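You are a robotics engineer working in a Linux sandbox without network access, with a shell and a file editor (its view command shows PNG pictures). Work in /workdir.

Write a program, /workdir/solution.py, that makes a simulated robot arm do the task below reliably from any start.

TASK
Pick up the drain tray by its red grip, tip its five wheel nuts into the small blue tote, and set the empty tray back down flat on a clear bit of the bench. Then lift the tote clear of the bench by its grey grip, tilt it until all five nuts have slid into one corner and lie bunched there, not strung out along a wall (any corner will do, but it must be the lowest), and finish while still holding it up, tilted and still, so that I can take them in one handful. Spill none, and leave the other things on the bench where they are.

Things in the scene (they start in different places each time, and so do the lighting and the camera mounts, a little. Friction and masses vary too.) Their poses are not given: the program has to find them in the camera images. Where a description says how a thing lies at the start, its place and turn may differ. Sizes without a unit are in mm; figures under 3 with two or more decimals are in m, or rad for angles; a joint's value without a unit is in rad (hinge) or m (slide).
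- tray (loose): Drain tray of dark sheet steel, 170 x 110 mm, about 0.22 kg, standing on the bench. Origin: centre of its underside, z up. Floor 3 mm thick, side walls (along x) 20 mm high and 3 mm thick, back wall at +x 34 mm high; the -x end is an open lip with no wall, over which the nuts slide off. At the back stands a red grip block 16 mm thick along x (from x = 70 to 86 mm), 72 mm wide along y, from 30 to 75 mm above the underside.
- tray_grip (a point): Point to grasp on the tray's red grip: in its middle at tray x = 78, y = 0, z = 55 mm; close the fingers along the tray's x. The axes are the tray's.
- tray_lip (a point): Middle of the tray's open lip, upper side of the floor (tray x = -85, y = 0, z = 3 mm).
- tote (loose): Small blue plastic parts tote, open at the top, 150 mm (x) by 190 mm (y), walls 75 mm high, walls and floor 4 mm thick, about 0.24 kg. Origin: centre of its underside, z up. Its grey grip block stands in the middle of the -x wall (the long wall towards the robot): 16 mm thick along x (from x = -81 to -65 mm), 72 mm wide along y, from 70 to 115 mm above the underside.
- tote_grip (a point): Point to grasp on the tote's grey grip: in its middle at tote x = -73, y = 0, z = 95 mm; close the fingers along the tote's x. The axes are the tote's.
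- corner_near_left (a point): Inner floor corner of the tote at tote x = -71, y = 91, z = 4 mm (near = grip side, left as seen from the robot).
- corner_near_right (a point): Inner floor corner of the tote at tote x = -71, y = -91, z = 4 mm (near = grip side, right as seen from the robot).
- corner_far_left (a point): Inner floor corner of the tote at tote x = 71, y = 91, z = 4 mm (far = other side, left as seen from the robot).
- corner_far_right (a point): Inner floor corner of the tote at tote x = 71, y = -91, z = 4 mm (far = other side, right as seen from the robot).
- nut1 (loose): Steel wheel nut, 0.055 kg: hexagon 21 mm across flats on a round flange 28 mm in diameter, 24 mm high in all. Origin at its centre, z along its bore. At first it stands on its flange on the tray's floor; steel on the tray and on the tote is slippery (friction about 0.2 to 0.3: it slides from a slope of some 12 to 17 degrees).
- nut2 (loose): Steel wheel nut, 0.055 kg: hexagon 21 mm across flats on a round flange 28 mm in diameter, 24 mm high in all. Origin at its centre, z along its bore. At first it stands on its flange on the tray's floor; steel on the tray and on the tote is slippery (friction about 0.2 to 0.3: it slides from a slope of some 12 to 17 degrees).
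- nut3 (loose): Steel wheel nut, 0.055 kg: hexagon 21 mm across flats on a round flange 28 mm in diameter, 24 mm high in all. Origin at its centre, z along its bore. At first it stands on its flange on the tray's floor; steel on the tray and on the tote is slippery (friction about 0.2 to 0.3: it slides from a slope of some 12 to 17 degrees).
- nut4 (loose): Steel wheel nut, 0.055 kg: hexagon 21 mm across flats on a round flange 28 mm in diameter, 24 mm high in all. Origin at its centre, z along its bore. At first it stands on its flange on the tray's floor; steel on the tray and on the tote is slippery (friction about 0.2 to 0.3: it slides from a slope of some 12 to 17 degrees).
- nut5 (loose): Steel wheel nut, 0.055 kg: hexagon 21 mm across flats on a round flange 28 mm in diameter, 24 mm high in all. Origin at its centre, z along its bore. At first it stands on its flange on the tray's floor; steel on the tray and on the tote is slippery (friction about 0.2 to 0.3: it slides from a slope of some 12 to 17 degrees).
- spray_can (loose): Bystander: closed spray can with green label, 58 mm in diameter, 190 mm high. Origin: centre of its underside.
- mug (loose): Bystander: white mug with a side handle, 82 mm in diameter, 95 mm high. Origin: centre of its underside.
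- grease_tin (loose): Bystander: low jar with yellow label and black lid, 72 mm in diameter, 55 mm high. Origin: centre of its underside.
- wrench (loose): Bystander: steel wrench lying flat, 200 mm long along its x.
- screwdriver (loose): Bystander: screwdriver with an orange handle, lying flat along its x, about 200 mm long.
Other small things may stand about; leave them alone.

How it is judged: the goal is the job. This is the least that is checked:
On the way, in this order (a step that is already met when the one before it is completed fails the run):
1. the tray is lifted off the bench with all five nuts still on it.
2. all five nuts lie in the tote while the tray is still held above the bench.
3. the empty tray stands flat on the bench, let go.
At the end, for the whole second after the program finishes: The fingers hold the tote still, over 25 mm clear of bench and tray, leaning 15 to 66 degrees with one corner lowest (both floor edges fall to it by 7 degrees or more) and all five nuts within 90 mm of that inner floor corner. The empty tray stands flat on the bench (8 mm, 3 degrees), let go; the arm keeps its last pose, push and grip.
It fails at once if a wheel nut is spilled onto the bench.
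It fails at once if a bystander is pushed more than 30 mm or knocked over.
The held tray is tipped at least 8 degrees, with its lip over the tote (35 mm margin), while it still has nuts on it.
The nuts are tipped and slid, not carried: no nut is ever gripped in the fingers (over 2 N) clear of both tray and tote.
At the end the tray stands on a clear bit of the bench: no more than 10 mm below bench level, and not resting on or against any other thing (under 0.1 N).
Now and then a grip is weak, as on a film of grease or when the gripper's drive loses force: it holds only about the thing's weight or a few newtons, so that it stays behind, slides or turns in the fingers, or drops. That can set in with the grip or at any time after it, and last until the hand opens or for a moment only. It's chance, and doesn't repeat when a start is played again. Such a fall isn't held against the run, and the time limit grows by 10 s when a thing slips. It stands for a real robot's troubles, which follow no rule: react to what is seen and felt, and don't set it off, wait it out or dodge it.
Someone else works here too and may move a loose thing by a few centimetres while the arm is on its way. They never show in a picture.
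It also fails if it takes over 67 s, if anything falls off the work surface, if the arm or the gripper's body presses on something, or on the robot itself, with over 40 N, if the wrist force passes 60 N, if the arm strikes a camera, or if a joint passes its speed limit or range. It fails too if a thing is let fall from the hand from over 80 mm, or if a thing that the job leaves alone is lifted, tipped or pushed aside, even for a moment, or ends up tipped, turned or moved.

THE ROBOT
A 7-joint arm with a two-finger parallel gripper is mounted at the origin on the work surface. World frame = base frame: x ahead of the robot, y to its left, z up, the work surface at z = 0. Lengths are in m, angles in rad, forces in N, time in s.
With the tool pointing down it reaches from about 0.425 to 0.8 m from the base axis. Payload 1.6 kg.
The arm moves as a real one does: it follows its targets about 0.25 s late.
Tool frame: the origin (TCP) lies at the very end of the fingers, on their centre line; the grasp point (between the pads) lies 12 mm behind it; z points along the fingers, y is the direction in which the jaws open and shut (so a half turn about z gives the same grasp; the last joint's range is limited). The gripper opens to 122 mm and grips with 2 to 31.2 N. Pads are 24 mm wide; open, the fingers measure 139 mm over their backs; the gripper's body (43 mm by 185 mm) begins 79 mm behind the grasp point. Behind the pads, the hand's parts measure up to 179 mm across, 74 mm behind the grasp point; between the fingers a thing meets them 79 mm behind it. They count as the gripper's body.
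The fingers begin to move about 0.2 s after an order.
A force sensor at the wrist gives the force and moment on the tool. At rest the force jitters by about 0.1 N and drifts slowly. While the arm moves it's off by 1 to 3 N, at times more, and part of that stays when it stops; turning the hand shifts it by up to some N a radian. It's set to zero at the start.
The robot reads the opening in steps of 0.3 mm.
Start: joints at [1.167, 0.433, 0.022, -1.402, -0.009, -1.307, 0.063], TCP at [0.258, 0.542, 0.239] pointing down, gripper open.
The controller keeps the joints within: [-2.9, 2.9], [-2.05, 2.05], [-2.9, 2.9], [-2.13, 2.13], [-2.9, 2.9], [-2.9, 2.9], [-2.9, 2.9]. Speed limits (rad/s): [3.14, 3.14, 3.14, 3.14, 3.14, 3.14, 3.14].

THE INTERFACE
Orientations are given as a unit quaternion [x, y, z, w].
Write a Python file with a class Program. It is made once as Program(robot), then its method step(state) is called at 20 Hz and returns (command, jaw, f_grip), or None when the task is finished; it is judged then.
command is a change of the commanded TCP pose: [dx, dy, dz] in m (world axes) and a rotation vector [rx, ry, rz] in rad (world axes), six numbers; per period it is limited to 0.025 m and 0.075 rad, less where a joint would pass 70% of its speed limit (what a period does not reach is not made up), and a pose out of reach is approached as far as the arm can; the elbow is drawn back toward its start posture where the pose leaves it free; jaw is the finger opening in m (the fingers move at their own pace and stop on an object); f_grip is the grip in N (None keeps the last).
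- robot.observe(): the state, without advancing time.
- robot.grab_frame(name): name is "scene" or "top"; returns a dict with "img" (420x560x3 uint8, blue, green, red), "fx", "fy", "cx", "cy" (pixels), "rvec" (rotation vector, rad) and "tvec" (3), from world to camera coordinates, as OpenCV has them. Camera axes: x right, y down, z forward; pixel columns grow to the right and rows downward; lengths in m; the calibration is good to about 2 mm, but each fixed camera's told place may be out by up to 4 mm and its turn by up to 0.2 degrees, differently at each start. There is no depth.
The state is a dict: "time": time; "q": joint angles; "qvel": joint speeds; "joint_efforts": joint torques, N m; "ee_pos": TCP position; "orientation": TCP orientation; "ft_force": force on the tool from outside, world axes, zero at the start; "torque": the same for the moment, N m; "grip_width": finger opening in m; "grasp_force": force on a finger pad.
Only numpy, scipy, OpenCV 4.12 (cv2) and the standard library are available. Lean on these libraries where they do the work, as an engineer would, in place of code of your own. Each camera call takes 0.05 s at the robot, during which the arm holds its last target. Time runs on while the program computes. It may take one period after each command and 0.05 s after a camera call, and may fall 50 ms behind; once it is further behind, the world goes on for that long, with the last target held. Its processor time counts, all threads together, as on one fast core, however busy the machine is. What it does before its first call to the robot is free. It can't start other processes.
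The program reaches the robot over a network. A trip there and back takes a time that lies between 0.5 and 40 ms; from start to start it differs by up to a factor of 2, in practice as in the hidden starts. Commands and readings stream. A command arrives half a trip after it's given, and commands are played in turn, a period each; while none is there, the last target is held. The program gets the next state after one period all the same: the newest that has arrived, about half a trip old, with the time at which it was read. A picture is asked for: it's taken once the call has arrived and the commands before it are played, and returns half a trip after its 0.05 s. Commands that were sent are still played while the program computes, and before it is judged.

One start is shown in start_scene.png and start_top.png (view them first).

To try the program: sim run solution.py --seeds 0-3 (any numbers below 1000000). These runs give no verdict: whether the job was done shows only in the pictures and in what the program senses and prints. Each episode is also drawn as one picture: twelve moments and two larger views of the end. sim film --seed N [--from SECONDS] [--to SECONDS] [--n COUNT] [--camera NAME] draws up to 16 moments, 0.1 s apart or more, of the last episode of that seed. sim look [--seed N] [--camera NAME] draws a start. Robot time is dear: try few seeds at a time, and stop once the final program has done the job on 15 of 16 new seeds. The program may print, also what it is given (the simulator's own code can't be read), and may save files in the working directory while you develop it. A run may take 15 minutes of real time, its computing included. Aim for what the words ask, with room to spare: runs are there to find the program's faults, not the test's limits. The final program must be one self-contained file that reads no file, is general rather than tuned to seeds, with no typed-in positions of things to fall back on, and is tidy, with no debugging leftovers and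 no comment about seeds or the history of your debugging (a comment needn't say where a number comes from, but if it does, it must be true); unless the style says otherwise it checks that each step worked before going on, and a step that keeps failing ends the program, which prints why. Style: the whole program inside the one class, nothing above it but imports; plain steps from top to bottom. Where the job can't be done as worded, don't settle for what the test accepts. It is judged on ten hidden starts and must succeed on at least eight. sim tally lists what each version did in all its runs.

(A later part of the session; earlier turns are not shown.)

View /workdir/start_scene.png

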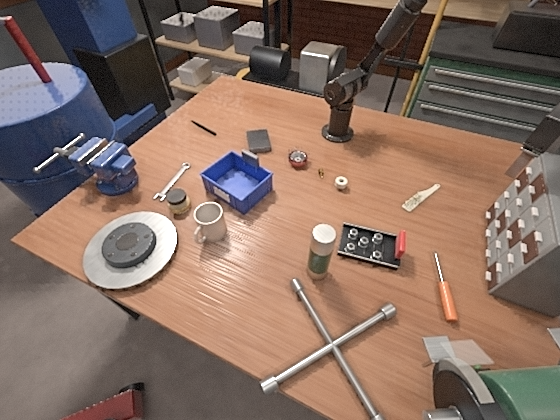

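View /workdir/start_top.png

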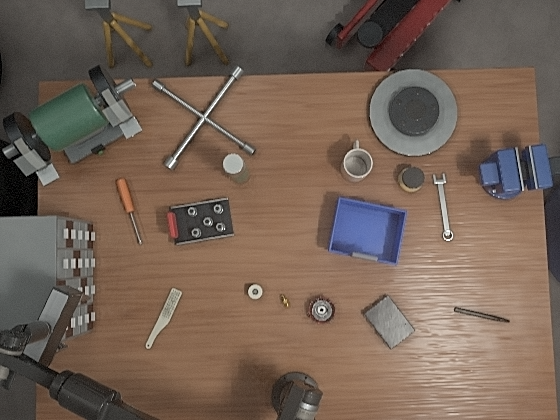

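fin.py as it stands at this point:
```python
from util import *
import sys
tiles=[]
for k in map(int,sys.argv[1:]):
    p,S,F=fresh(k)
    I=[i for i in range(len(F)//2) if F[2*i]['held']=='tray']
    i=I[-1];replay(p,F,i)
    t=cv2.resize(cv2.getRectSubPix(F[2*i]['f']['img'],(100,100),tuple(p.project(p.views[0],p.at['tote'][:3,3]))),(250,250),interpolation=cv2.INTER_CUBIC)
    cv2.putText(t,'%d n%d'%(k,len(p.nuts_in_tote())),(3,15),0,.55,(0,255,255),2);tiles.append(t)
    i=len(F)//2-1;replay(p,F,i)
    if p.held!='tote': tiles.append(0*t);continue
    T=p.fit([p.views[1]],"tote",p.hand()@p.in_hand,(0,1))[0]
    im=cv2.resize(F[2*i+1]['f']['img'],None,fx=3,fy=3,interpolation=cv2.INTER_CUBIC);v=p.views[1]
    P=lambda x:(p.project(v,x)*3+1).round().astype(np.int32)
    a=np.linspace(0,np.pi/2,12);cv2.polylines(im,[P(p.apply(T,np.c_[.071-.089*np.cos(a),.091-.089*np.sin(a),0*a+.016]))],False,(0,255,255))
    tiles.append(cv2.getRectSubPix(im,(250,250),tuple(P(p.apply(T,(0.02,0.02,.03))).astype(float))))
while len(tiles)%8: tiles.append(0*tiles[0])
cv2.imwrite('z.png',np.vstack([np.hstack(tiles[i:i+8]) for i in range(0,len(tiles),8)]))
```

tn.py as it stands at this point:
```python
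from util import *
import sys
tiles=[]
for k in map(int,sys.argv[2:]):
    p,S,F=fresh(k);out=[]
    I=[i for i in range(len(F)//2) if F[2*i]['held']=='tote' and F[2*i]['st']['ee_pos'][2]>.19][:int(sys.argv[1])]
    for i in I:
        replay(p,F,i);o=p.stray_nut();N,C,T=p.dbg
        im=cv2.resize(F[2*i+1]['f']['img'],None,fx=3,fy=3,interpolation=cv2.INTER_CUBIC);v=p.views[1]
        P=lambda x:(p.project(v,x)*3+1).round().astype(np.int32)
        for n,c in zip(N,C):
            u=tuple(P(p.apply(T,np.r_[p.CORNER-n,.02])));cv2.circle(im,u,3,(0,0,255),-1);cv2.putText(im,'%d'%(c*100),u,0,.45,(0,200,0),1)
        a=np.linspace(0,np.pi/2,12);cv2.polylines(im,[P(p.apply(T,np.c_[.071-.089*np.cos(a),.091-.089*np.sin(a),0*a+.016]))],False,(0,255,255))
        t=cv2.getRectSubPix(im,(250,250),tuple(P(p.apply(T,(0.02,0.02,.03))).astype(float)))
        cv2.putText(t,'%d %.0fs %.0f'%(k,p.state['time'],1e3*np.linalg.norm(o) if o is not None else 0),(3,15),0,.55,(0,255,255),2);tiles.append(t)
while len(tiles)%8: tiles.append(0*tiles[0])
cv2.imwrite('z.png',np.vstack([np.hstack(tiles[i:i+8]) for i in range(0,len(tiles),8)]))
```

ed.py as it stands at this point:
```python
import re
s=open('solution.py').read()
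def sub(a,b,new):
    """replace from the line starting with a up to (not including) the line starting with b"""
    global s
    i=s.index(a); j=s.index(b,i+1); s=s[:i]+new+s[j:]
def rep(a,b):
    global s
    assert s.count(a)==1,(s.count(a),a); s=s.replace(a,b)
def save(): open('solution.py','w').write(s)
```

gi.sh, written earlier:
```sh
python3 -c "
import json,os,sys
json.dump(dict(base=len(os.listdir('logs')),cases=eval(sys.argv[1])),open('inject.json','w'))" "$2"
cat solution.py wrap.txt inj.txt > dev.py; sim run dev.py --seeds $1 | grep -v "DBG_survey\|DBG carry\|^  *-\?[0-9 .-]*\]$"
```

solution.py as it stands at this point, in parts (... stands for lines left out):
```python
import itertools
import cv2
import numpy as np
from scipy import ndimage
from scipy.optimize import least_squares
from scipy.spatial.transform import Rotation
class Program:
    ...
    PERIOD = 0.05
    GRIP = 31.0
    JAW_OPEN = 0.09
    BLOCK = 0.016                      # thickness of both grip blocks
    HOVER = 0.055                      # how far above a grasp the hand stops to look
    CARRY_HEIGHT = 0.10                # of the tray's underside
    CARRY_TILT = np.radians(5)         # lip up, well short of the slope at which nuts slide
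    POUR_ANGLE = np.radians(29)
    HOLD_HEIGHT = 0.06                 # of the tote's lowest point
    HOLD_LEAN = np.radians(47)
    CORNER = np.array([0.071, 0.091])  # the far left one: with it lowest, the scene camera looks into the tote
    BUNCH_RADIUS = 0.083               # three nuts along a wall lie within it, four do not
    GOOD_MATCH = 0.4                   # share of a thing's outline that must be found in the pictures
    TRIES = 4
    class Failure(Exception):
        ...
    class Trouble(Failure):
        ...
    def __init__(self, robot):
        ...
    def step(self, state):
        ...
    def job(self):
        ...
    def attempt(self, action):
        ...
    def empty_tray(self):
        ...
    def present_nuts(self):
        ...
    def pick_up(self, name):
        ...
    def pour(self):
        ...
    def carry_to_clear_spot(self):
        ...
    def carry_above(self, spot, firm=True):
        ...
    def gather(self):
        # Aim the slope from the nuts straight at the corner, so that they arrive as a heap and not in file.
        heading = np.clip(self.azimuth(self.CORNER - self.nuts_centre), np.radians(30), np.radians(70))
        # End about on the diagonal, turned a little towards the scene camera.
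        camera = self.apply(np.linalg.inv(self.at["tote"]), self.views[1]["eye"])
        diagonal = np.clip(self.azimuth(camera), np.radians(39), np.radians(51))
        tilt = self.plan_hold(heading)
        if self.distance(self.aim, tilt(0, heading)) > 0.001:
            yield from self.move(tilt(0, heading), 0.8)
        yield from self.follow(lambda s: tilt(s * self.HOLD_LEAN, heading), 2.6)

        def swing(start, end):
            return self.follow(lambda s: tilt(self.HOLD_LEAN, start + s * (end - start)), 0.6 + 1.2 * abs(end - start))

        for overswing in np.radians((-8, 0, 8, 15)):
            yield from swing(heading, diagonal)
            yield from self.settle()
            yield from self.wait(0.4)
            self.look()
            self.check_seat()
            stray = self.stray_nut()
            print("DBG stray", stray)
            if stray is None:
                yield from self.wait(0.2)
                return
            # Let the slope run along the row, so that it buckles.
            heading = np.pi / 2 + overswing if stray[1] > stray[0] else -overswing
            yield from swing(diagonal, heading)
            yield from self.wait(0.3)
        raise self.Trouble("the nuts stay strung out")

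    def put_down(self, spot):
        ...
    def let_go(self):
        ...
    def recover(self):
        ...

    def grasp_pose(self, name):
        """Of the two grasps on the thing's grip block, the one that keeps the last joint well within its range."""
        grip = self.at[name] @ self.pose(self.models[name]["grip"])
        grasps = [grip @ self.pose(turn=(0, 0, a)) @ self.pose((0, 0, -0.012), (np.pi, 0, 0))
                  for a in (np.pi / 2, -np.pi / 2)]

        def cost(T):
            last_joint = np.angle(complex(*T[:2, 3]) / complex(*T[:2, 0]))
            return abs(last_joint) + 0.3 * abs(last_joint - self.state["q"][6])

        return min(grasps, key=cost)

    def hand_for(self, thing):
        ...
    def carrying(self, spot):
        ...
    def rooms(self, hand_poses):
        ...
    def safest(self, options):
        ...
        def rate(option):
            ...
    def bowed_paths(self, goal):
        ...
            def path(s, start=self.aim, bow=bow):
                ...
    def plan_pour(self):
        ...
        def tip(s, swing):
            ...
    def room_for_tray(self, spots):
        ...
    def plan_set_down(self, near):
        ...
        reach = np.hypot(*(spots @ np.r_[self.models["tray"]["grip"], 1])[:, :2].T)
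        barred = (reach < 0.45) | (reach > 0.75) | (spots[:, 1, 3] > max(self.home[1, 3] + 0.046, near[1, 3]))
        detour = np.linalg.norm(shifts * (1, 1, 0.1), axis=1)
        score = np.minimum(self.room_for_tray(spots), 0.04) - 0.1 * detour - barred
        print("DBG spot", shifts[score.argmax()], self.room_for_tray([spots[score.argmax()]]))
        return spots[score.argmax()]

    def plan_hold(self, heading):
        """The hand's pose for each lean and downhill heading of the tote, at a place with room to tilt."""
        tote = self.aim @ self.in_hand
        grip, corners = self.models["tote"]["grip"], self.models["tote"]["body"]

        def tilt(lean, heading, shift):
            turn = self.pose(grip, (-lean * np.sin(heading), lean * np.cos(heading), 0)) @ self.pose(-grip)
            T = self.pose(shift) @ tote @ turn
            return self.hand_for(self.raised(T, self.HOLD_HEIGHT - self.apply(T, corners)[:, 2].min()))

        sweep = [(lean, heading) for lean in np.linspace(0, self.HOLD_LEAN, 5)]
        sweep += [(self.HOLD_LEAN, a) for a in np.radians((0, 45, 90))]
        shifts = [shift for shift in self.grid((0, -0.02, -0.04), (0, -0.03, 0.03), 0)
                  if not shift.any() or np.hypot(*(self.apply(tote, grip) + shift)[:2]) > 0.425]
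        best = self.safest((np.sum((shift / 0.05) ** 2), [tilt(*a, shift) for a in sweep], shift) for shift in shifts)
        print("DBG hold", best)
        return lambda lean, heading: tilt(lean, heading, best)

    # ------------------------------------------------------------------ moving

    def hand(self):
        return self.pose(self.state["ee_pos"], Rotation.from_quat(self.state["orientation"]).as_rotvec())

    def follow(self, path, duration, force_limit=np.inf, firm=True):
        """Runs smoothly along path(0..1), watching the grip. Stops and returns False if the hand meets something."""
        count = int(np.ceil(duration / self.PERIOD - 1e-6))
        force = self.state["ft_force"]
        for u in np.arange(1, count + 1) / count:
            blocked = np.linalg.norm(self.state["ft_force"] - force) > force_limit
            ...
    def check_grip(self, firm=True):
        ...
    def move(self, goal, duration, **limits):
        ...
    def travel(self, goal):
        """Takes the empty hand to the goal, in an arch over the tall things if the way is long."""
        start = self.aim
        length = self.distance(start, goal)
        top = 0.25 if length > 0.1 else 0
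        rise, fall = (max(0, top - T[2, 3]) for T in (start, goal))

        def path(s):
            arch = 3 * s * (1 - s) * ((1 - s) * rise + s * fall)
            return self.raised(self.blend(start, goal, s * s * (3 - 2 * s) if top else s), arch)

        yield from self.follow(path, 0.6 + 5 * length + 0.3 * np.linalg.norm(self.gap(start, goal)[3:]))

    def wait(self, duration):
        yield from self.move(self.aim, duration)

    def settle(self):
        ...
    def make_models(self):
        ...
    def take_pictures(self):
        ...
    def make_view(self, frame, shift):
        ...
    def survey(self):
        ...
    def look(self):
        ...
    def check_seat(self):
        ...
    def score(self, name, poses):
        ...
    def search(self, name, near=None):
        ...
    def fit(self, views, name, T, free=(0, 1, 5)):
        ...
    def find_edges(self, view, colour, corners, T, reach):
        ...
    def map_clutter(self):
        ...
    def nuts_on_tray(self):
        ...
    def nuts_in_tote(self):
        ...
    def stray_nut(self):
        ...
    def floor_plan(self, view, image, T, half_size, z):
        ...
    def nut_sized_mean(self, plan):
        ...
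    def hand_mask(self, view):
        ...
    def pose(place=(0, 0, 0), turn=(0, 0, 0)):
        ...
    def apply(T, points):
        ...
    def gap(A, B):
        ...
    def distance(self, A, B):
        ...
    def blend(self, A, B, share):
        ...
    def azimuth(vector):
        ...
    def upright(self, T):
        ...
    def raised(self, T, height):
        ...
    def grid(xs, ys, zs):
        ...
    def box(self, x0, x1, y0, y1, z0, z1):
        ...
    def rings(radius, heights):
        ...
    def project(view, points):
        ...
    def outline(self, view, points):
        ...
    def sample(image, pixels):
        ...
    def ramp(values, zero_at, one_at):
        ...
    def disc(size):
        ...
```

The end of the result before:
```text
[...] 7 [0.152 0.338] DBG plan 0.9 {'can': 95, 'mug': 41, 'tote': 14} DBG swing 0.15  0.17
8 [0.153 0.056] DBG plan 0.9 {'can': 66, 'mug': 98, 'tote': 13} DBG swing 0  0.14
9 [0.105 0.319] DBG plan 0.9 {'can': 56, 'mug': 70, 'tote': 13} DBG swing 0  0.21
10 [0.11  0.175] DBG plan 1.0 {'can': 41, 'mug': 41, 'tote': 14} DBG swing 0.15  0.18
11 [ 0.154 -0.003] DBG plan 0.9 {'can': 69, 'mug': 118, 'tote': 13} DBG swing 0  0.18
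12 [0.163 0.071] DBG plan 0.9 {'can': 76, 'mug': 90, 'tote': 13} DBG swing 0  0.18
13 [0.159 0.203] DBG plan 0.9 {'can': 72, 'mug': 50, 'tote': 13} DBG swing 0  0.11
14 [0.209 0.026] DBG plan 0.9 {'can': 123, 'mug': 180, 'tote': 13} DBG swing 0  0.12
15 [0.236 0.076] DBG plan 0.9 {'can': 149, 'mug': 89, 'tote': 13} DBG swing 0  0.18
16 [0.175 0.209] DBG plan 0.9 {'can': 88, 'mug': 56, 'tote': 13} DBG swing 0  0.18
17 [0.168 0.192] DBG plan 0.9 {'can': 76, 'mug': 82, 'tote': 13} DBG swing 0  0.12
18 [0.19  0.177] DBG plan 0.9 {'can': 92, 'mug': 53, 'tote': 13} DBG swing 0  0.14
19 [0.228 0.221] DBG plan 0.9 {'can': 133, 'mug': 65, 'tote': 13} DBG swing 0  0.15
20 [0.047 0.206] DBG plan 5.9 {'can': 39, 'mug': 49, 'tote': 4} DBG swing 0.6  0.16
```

```bash
cd /workdir; sh gi.sh 19 "[dict()]" & sleep 20; wait; sh gi.sh 21-24 "[dict(kind='weak',force=12,held='tray',delay=2.6),dict(kind='weak',force=3,held='tray',when='s.poured',delay=0.),dict(kind='weak',force=8,held='tote',delay=3.6),dict(kind='weak',force=8,held='tray',when='s.aim[2,2]>-.985',delay=-1)]"; sim tally | tail -3
```

```text
seed 19: ran (36.35 s, 0.57 s of it while the program computed)
  peaks (forces smoothed over 0.04 s; joint_speed as a share of its limit): {'wrist_N': 5.04, 'joint_speed': 0.42}
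  printed:
    log 21
    INJECT {}
    DBG trim 4.2333 [-2.   2.3 -3.7 12.6 -0.5 -1.3]
    DBG seat 9.0 tray 0.69 [-0.  0. 16.]
    DBG plan 5.9 {'mug': 49, 'tote': 4, 'can': 38}
    DBG swing 0.6
    DBG spot [0. 0. 0.] [0.07730044]
    DBG plan 3.2 {'mug': 95, 'tote': 5, 'can': 47}
    DBG seat 19.0 tray 0.68 [-0.  0. 21.]
    DBG nuts [[28.0, -76.0], [52.0, -64.0], [14.0, -16.0], [40.0, -24.0], [-42.0, 18.0]] False
    DBG look 23.2 tray 0.77 [3. 4. 0. 0. 0. 9.]
    DBG down 0.77 0.004900091958135126 [0.08104229]
    DBG seat 30.2 tote 0.51 [ 1. -0. 20.]
    DBG plan 0.0 {'mug': 36, 'can': 86, 'tray': 99}
    DBG hold [0. 0. 0.]
    DBG seat 34.8 tote 0.65 [ 1.  6. 14.]
    DBG stray None
    Done: the tote is held tilted, with the nuts bunched in its far left corner.
seed 19 drawn, picture: /workdir/pics/film_34_19.png
1 run
seed 21: ran (62.72 s, 0.86 s of it while the program computed)
  peaks (forces smoothed over 0.04 s; joint_speed as a share of its limit): {'wrist_N': 9.89, 'joint_speed': 0.46}
  printed:
    log 24
    INJECT {'kind': 'weak', 'force': 8, 'held': 'tote', 'delay': 3.6}
    DBG trim 3.6167 [-2.1  2.1 -5.2  9.4  5.4 -1.4]
    DBG seat 8.4 tray 0.69 [-0.  4. 36.]
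    DBG plan 0.9 {'mug': 123, 'can': 59, 'tote': 13}
    DBG swing 0
    DBG spot [0. 0. 0.] [0.04863254]
    DBG plan 0.0 {'mug': 178, 'can': 97, 'tote': 34}
    DBG look 18.5 tote 0.59 [-1. -5.  0.  0.  0. -8.]
    DBG seat 18.5 tray 0.69 [-1.  4. 27.]
    DBG nuts [[28.0, -70.0], [-10.0, -74.0], [-46.0, -74.0], [10.0, -56.0], [50.0, -70.0]] False
    DBG look 22.7 tray 0.83 [1. 7. 0. 0. 0. 1.]
    DBG down 0.83 0.0073046972242168445 [0.04162746]
    DBG seat 30.1 tote 0.44 [ -0.   1. -36.]
    DBG plan 0.2 {'tray': 127, 'mug': 47, 'can': 59}
    DBG hold [-0.02  0.    0.  ]
    FIRE 32.4333
    32.5 s: the grip on the tote is weak (8 N at 17 mm)
    DBG look 36.6 tote 0.49 [ 5.  1.  0.  0.  0. 26.]
    DBG recovered {'tray': np.float64(0.8206896551724138), 'tote': np.float64(0.4861878453038674)}
    DBG seat 41.7 tote 0.44 [ -1.  -1. -42.]
    DBG plan 0.2 {'tray': 127, 'mug': 41, 'can': 54}
    DBG hold [-0.02  0.    0.  ]
    DBG seat 47.3 tote 0.52 [ 3.  9. 51.]
    DBG stray [0.013 0.085]
    DBG seat 51.6 tote 0.55 [ 4.  9. 48.]
    DBG stray [0.011 0.085]
    DBG seat 56.2 tote 0.54 [ 4.  9. 51.]
    DBG stray [0.011 0.085]
    DBG seat 61.1 tote 0.54 [ 4.  9. 46.]
    DBG stray None
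    Done: the tote is held tilted, with the nuts bunched in its far left corner.
seed 22: ran (47.48 s, 0.92 s of it while the program computed)
  peaks (forces smoothed over 0.04 s; joint_speed as a share of its limit): {'wrist_N': 5.68, 'joint_speed': 0.31}
  printed:
    log 23
    INJECT {'kind': 'weak', 'force': 3, 'held': 'tray', 'when': 's.poured', 'delay': 0.0}
    DBG trim 3.6 [-2.1  1.8 -6.4  4.1  9.3 -1.7]
    DBG seat 8.4 tray 0.78 [ -3.   4. -66.]
    DBG plan 0.9 {'mug': 54, 'tote': 13, 'can': 179}
    DBG swing 0
    FIRE 15.3833
    DBG spot [0. 0. 0.] [0.07927214]
    DBG plan 0.0 {'mug': 55, 'tote': 46, 'can': 179}
    16.8 s: the grip on the tray is weak (3 N at 17 mm)
    DBG spot [0.   0.09 0.  ] [0.04059646]
    DBG plan 0.0 {'mug': 66, 'tote': 32, 'can': 187}
    DBG recovered {'tray': np.float64(0.7410071942446043), 'tote': np.float64(0.6609195402298851)}
    DBG seat 27.1 tray 0.75 [ -2.   2. -69.]
    DBG spot [0. 0. 0.] [0.07927214]
    DBG plan 0.0 {'mug': 68, 'tote': 128, 'can': 195}
    DBG seat 29.1 tray 0.82 [ -3.   4. -66.]
    DBG nuts [[26.0, -74.0], [-4.0, -76.0], [-28.0, -66.0], [46.0, -56.0], [-26.0, -44.0]] False
    DBG down 0.83 0.003614135505224188 [0.07620363]
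    DBG seat 41.1 tote 0.51 [ 3.  2. 52.]
    DBG plan 0.0 {'mug': 64, 'can': 169, 'tray': 204}
    DBG hold [0. 0. 0.]
    DBG seat 45.9 tote 0.52 [ 6. -6. 33.]
    DBG stray None
    Done: the tote is held tilted, with the nuts bunched in its far left corner.
seed 23: ran (48.29 s, 0.85 s of it while the program computed)
  peaks (forces smoothed over 0.04 s; joint_speed as a share of its limit): {'wrist_N': 6.71, 'joint_speed': 0.33}; upsets: ['tote was moved 27 mm at 9.9 s']
  printed:
    log 25
    INJECT {'kind': 'weak', 'force': 8, 'held': 'tray', 'when': 's.aim[2,2]>-.985', 'delay': -1}
    DBG trim 3.625 [-2.1  2.1 -5.  10.1  4.5 -1.5]
    DBG seat 8.5 tray 0.8 [1. 0. 8.]
    DBG plan 0.9 {'mug': 232, 'can': 131, 'tote': 13}
    DBG swing 0
    DBG look 10.6 tote 0.53 [22. 16.  0.  0.  0. -3.]
    DBG plan 1.7 {'mug': 242, 'can': 77, 'tote': 11}
    DBG swing 0
    FIRE 13.8833
    DBG spot [ 0.    -0.015  0.   ] [0.04540752]
    DBG plan 0.0 {'mug': 291, 'can': 124, 'tote': 33}
    17.8 s: the grip on the tray is weak (8 N at 16 mm)
    DBG spot [0.   0.09 0.  ] [0.04076943]
    DBG plan 0.0 {'mug': 290, 'can': 119, 'tote': 32}
    DBG look 22.9 tote 0.7 [ 1. -4.  0.  0.  0. -6.]
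    DBG recovered {'tray': np.float64(0.8333333333333334), 'tote': np.float64(0.6989247311827957)}
    DBG seat 28.1 tray 0.84 [ 1. -0. 19.]
    DBG spot [ 0.    -0.015  0.   ] [0.04540752]
    DBG plan 0.0 {'mug': 369, 'can': 164, 'tote': 118}
    DBG trim 29.4833 [-1.6  2.1 -3.3 -2.5  4.4  1.3]
    DBG seat 30.2 tray 0.79 [ 1. -2. 10.]
    DBG nuts [[-46.0, -76.0], [-24.0, -60.0], [32.0, -74.0], [34.0, -46.0], [6.0, -76.0]] False
    DBG down 0.79 0.003972747696128682 [0.04167367]
    DBG seat 41.3 tote 0.73 [-2.  5. -7.]
    DBG plan 0.0 {'mug': 101, 'can': 90, 'tray': 75}
    DBG hold [0. 0. 0.]
    DBG trim 45.5917 [ 1.5 -3.9  1.9 -0.9  0.2 -3.2]
    DBG seat 46.7 tote 0.64 [1. 3. 4.]
    DBG stray None
    Done: the tote is held tilted, with the nuts bunched in its far left corner.
seed 24: ran (51.93 s, 1.0 s of it while the program computed)
  peaks (forces smoothed over 0.04 s; joint_speed as a share of its limit): {'wrist_N': 6.23, 'joint_speed': 0.32}; upsets: ['tote was moved 35 mm at 22.3 s']
  printed:
    log 22
    INJECT {'kind': 'weak', 'force': 12, 'held': 'tray', 'delay': 2.6}
    DBG trim 3.7583 [-2.3  2.1 -5.7  6.8  7.8 -1.4]
    DBG seat 8.7 tray 0.76 [-1.  3. -2.]
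    DBG plan 0.9 {'mug': 68, 'tote': 13, 'can': 46}
    DBG swing 0
    FIRE 9.7667
    9.8 s: the grip on the tray is weak (12 N at 16 mm)
    DBG spot [0. 0. 0.] [0.04074408]
    DBG plan 0.0 {'mug': 259, 'tote': 328, 'can': 127}
    DBG look 14.4 tray 0.77 [-0.  6.  0.  0.  0. -5.]
    DBG recovered {'tray': np.float64(0.7702702702702703), 'tote': np.float64(0.7470588235294118)}
    DBG seat 19.7 tray 0.79 [ 0.  0. 12.]
    DBG plan 0.9 {'mug': 68, 'tote': 13, 'can': 44}
    DBG swing 0
    DBG look 23.0 tote 0.52 [-32. -13.   0.   0.   0.   0.]
    DBG plan 0.9 {'mug': 70, 'tote': 13, 'can': 59}
    DBG swing 0
    DBG spot [ 0.    -0.015  0.   ] [0.04140009]
    DBG plan 0.0 {'mug': 101, 'tote': 56, 'can': 71}
    DBG look 33.3 tote 0.73 [-1. -5.  0.  0.  0. -7.]
    DBG seat 33.3 tray 0.79 [-1.  1. -3.]
    DBG nuts [[-28.0, -74.0], [0.0, -58.0], [24.0, -70.0], [42.0, -48.0], [-50.0, -44.0]] False
    DBG down 0.77 0.003798341989799613 [0.03955674]
    DBG seat 45.9 tote 0.61 [-1. -4. 11.]
    DBG plan 0.0 {'mug': 110, 'can': 213, 'tray': 349}
    DBG hold [0. 0. 0.]
    DBG seat 50.3 tote 0.57 [  5.   2. -12.]
    DBG stray None
    Done: the tote is held tilted, with the nuts bunched in its far left corner.
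seed 21 drawn, picture: /workdir/pics/film_38_21.png
seed 22 drawn, picture: /workdir/pics/film_38_22.png
seed 23 drawn, picture: /workdir/pics/film_38_23.png
seed 24 drawn, picture: /workdir/pics/film_38_24.png
4 run
version 5, dev.py: 4 runs, on seeds 17-20; peak wrist force 12 N, highest fall 69 mm, largest shift of a thing to be left alone 48 mm
version 6, dev.py: 5 runs, on seeds 19,21-24; peak wrist force 10 N, highest fall 52 mm, largest shift of a thing to be left alone 0 mm
The program as it stands hasn't run.
```

```bash
cd /workdir; python3 fin.py 21 22 23 25; cp z.png z1.png; python3 tn.py 4 24; python3 -c "
import cv2,numpy as np;cv2.imwrite('z.png',np.vstack([cv2.imread('z1.png'),cv2.imread('z.png')]))"
```

View /workdir/z.png

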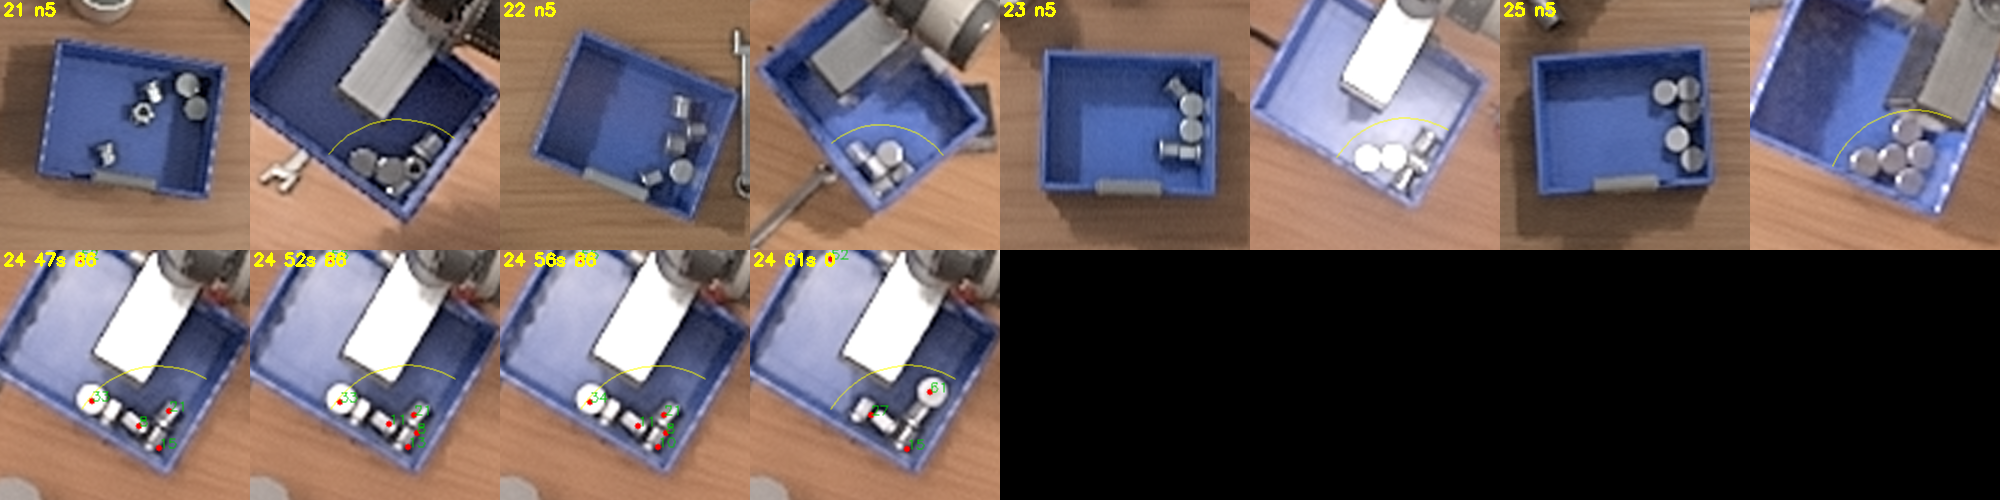

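```bash
cd /workdir; cat > e8.py <<'E'
from ed import sub,rep,save
sub("        # End about on the diagonal","        tilt = self.plan_hold",'''        diagonal = np.pi / 4
''')
rep("np.radians((-8, 0, 8, 15))","np.radians((8, 12, 16, 10))")
sub("    def plan_hold","    # ------------------------------------------------------------------ moving",'''    def plan_hold(self, heading):
        """The hand's pose for each lean and downhill heading of the tote, at a place with room to tilt.
        If there is room, the tote also turns as it leans, so that the hand does not hide the nuts from the camera."""
        tote = self.aim @ self.in_hand
        grip, corners = self.models["tote"]["grip"], self.models["tote"]["body"]
        camera = self.apply(np.linalg.inv(tote), self.views[1]["eye"])
        best_turn = np.clip(self.azimuth(camera) - np.pi / 4, -0.5, 0)

        def tilt(lean, heading, shift, turn):
            T = (self.pose(shift) @ tote @ self.pose(grip, (0, 0, turn * lean / self.HOLD_LEAN))
                 @ self.pose(turn=(-lean * np.sin(heading), lean * np.cos(heading), 0)) @ self.pose(-grip))
            return self.hand_for(self.raised(T, self.HOLD_HEIGHT - self.apply(T, corners)[:, 2].min()))

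        sweep = [(lean, heading) for lean in np.linspace(0, self.HOLD_LEAN, 6)]
        sweep += [(self.HOLD_LEAN, a) for a in np.radians((-10, 45, 100))]
        shifts = [shift for shift in self.grid((0, -0.02, -0.04), (0, -0.03, 0.03), 0)
                  if not shift.any() or np.hypot(*(self.apply(tote, grip) + shift)[:2]) > 0.425]
        plan = self.safest((np.sum((shift / 0.05) ** 2) + 3 * (turn - best_turn),
                            [tilt(*a, shift, turn) for a in sweep], (shift, turn))
                           for shift in shifts for turn in (best_turn, best_turn / 2, 0))
        print("DBG hold", plan, best_turn)
        return lambda lean, heading: tilt(lean, heading, *plan)

''')
rep('''            return abs(last_joint) + 0.3''','''            return abs(last_joint + turn_to_come) + 0.3''')
rep('''
        def cost(T):''','''        turn_to_come = 0.5 if name == "tote" else 0

        def cost(T):''')
rep('''        yield from self.follow(path, 0.6 + 5 * length + 0.3 * np.linalg.norm(self.gap(start, goal)[3:]))''','''        yield from self.follow(path, max(0.6 + 5.5 * length, 2.1 * np.linalg.norm(self.gap(start, goal)[3:])))''')
rep("self.follow(lambda s: tilt(s * self.HOLD_LEAN, heading), 2.6)","self.follow(lambda s: tilt(s * self.HOLD_LEAN, heading), 2.8)")
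save()
E
python3 e8.py
python3 - <<'E'
s=open('/workdir/solution.py').read()
s=s.replace('''        for overswing in np.radians((8, 12, 16, 10)):
''','''        spoil=[110,-20,110,-20,110,-20]
        if int(self._f.name[6:9])%2: spoil=spoil[1:]
        tries=0
        while self.state['time']<61:
            overswing=np.radians((8,12,16,10,8,12,16)[tries])
''').replace('''                yield from self.wait(0.2)
                return
''','''                print('EXP bunched after',tries); tries=0
                heading=np.radians(spoil.pop(0)); yield from swing(diagonal,heading); continue
            tries+=1
''').replace('raise self.Trouble("the nuts stay strung out")','print("EXP end",tries)')
open('/workdir/exp.py','w').write(s+open('/workdir/wrap.txt').read())
E
sim run exp.py --seeds 25-28 | grep "seed\|peaks\|log\|EXP\|stray\|hold\| s: \|trim"
```

```text
seed 25: ran (62.63 s, 0.31 s of it while the program computed)
  peaks (forces smoothed over 0.04 s; joint_speed as a share of its limit): {'wrist_N': 7.0, 'joint_speed': 0.37}
    log 28
    DBG trim 3.8833 [-2.1  2.2 -4.9  9.8  4.1 -1.4]
    DBG hold (array([-0.02,  0.  ,  0.  ]), np.float64(-0.19284958165072486)) -0.19284958165072486
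    DBG stray None
    EXP bunched after 0
    DBG stray None
    EXP bunched after 0
    DBG stray [0.015 0.109]
    DBG stray [0.015 0.109]
    DBG stray [0.109 0.019]
    DBG stray [0.015 0.111]
    EXP end 4
seed 26: ran (62.9 s, 0.44 s of it while the program computed)
  peaks (forces smoothed over 0.04 s; joint_speed as a share of its limit): {'wrist_N': 6.55, 'joint_speed': 0.61}
    log 29
    DBG trim 3.0 [-2.1  1.8 -6.7  5.2  9.  -1.7]
    DBG hold (array([-0.02,  0.  ,  0.  ]), np.float64(-0.2132915326565059)) -0.2132915326565059
    DBG stray None
    EXP bunched after 0
    DBG stray [0.015 0.113]
    DBG stray None
    EXP bunched after 1
    DBG stray [0.113 0.019]
    DBG stray [0.013 0.103]
    DBG stray [0.019 0.095]
    EXP end 3
seed 27: ran (64.65 s, 0.65 s of it while the program computed)
  peaks (forces smoothed over 0.04 s; joint_speed as a share of its limit): {'wrist_N': 7.2, 'joint_speed': 0.56}; upsets: ['tote was moved 32 mm at 10.4 s']
    log 26
    DBG trim 4.0 [-2.1  2.3 -4.4 11.9  1.7 -1.4]
    DBG hold (array([0., 0., 0.]), np.float64(-0.07375389708618296)) -0.07375389708618296
    DBG stray None
    EXP bunched after 0
    DBG stray None
    EXP bunched after 0
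    DBG stray [0.017 0.083]
    DBG stray None
    EXP bunched after 1
    DBG stray [0.111 0.015]
    DBG stray [0.015 0.085]
    EXP end 2
seed 28: ran (67.22 s, 0.37 s of it while the program computed)
  peaks (forces smoothed over 0.04 s; joint_speed as a share of its limit): {'wrist_N': 6.12, 'joint_speed': 0.35}
    log 27
    DBG trim 3.7333 [-2.1  2.2 -4.9 11.   3.  -1.4]
    DBG hold (array([0., 0., 0.]), np.float64(-0.5)) -0.5
    DBG stray None
    EXP bunched after 0
    DBG stray None
    EXP bunched after 0
    DBG stray None
    EXP bunched after 0
    DBG stray [0.017 0.111]
    DBG stray None
    EXP bunched after 1
    DBG stray None
    EXP bunched after 0
    DBG stray [0.015 0.115]
    EXP end 1
seed 25 drawn, picture: /workdir/pics/film_42_25.png
seed 26 drawn, picture: /workdir/pics/film_42_26.png
seed 27 drawn, picture: /workdir/pics/film_42_27.png
seed 28 drawn, picture: /workdir/pics/film_42_28.png
```

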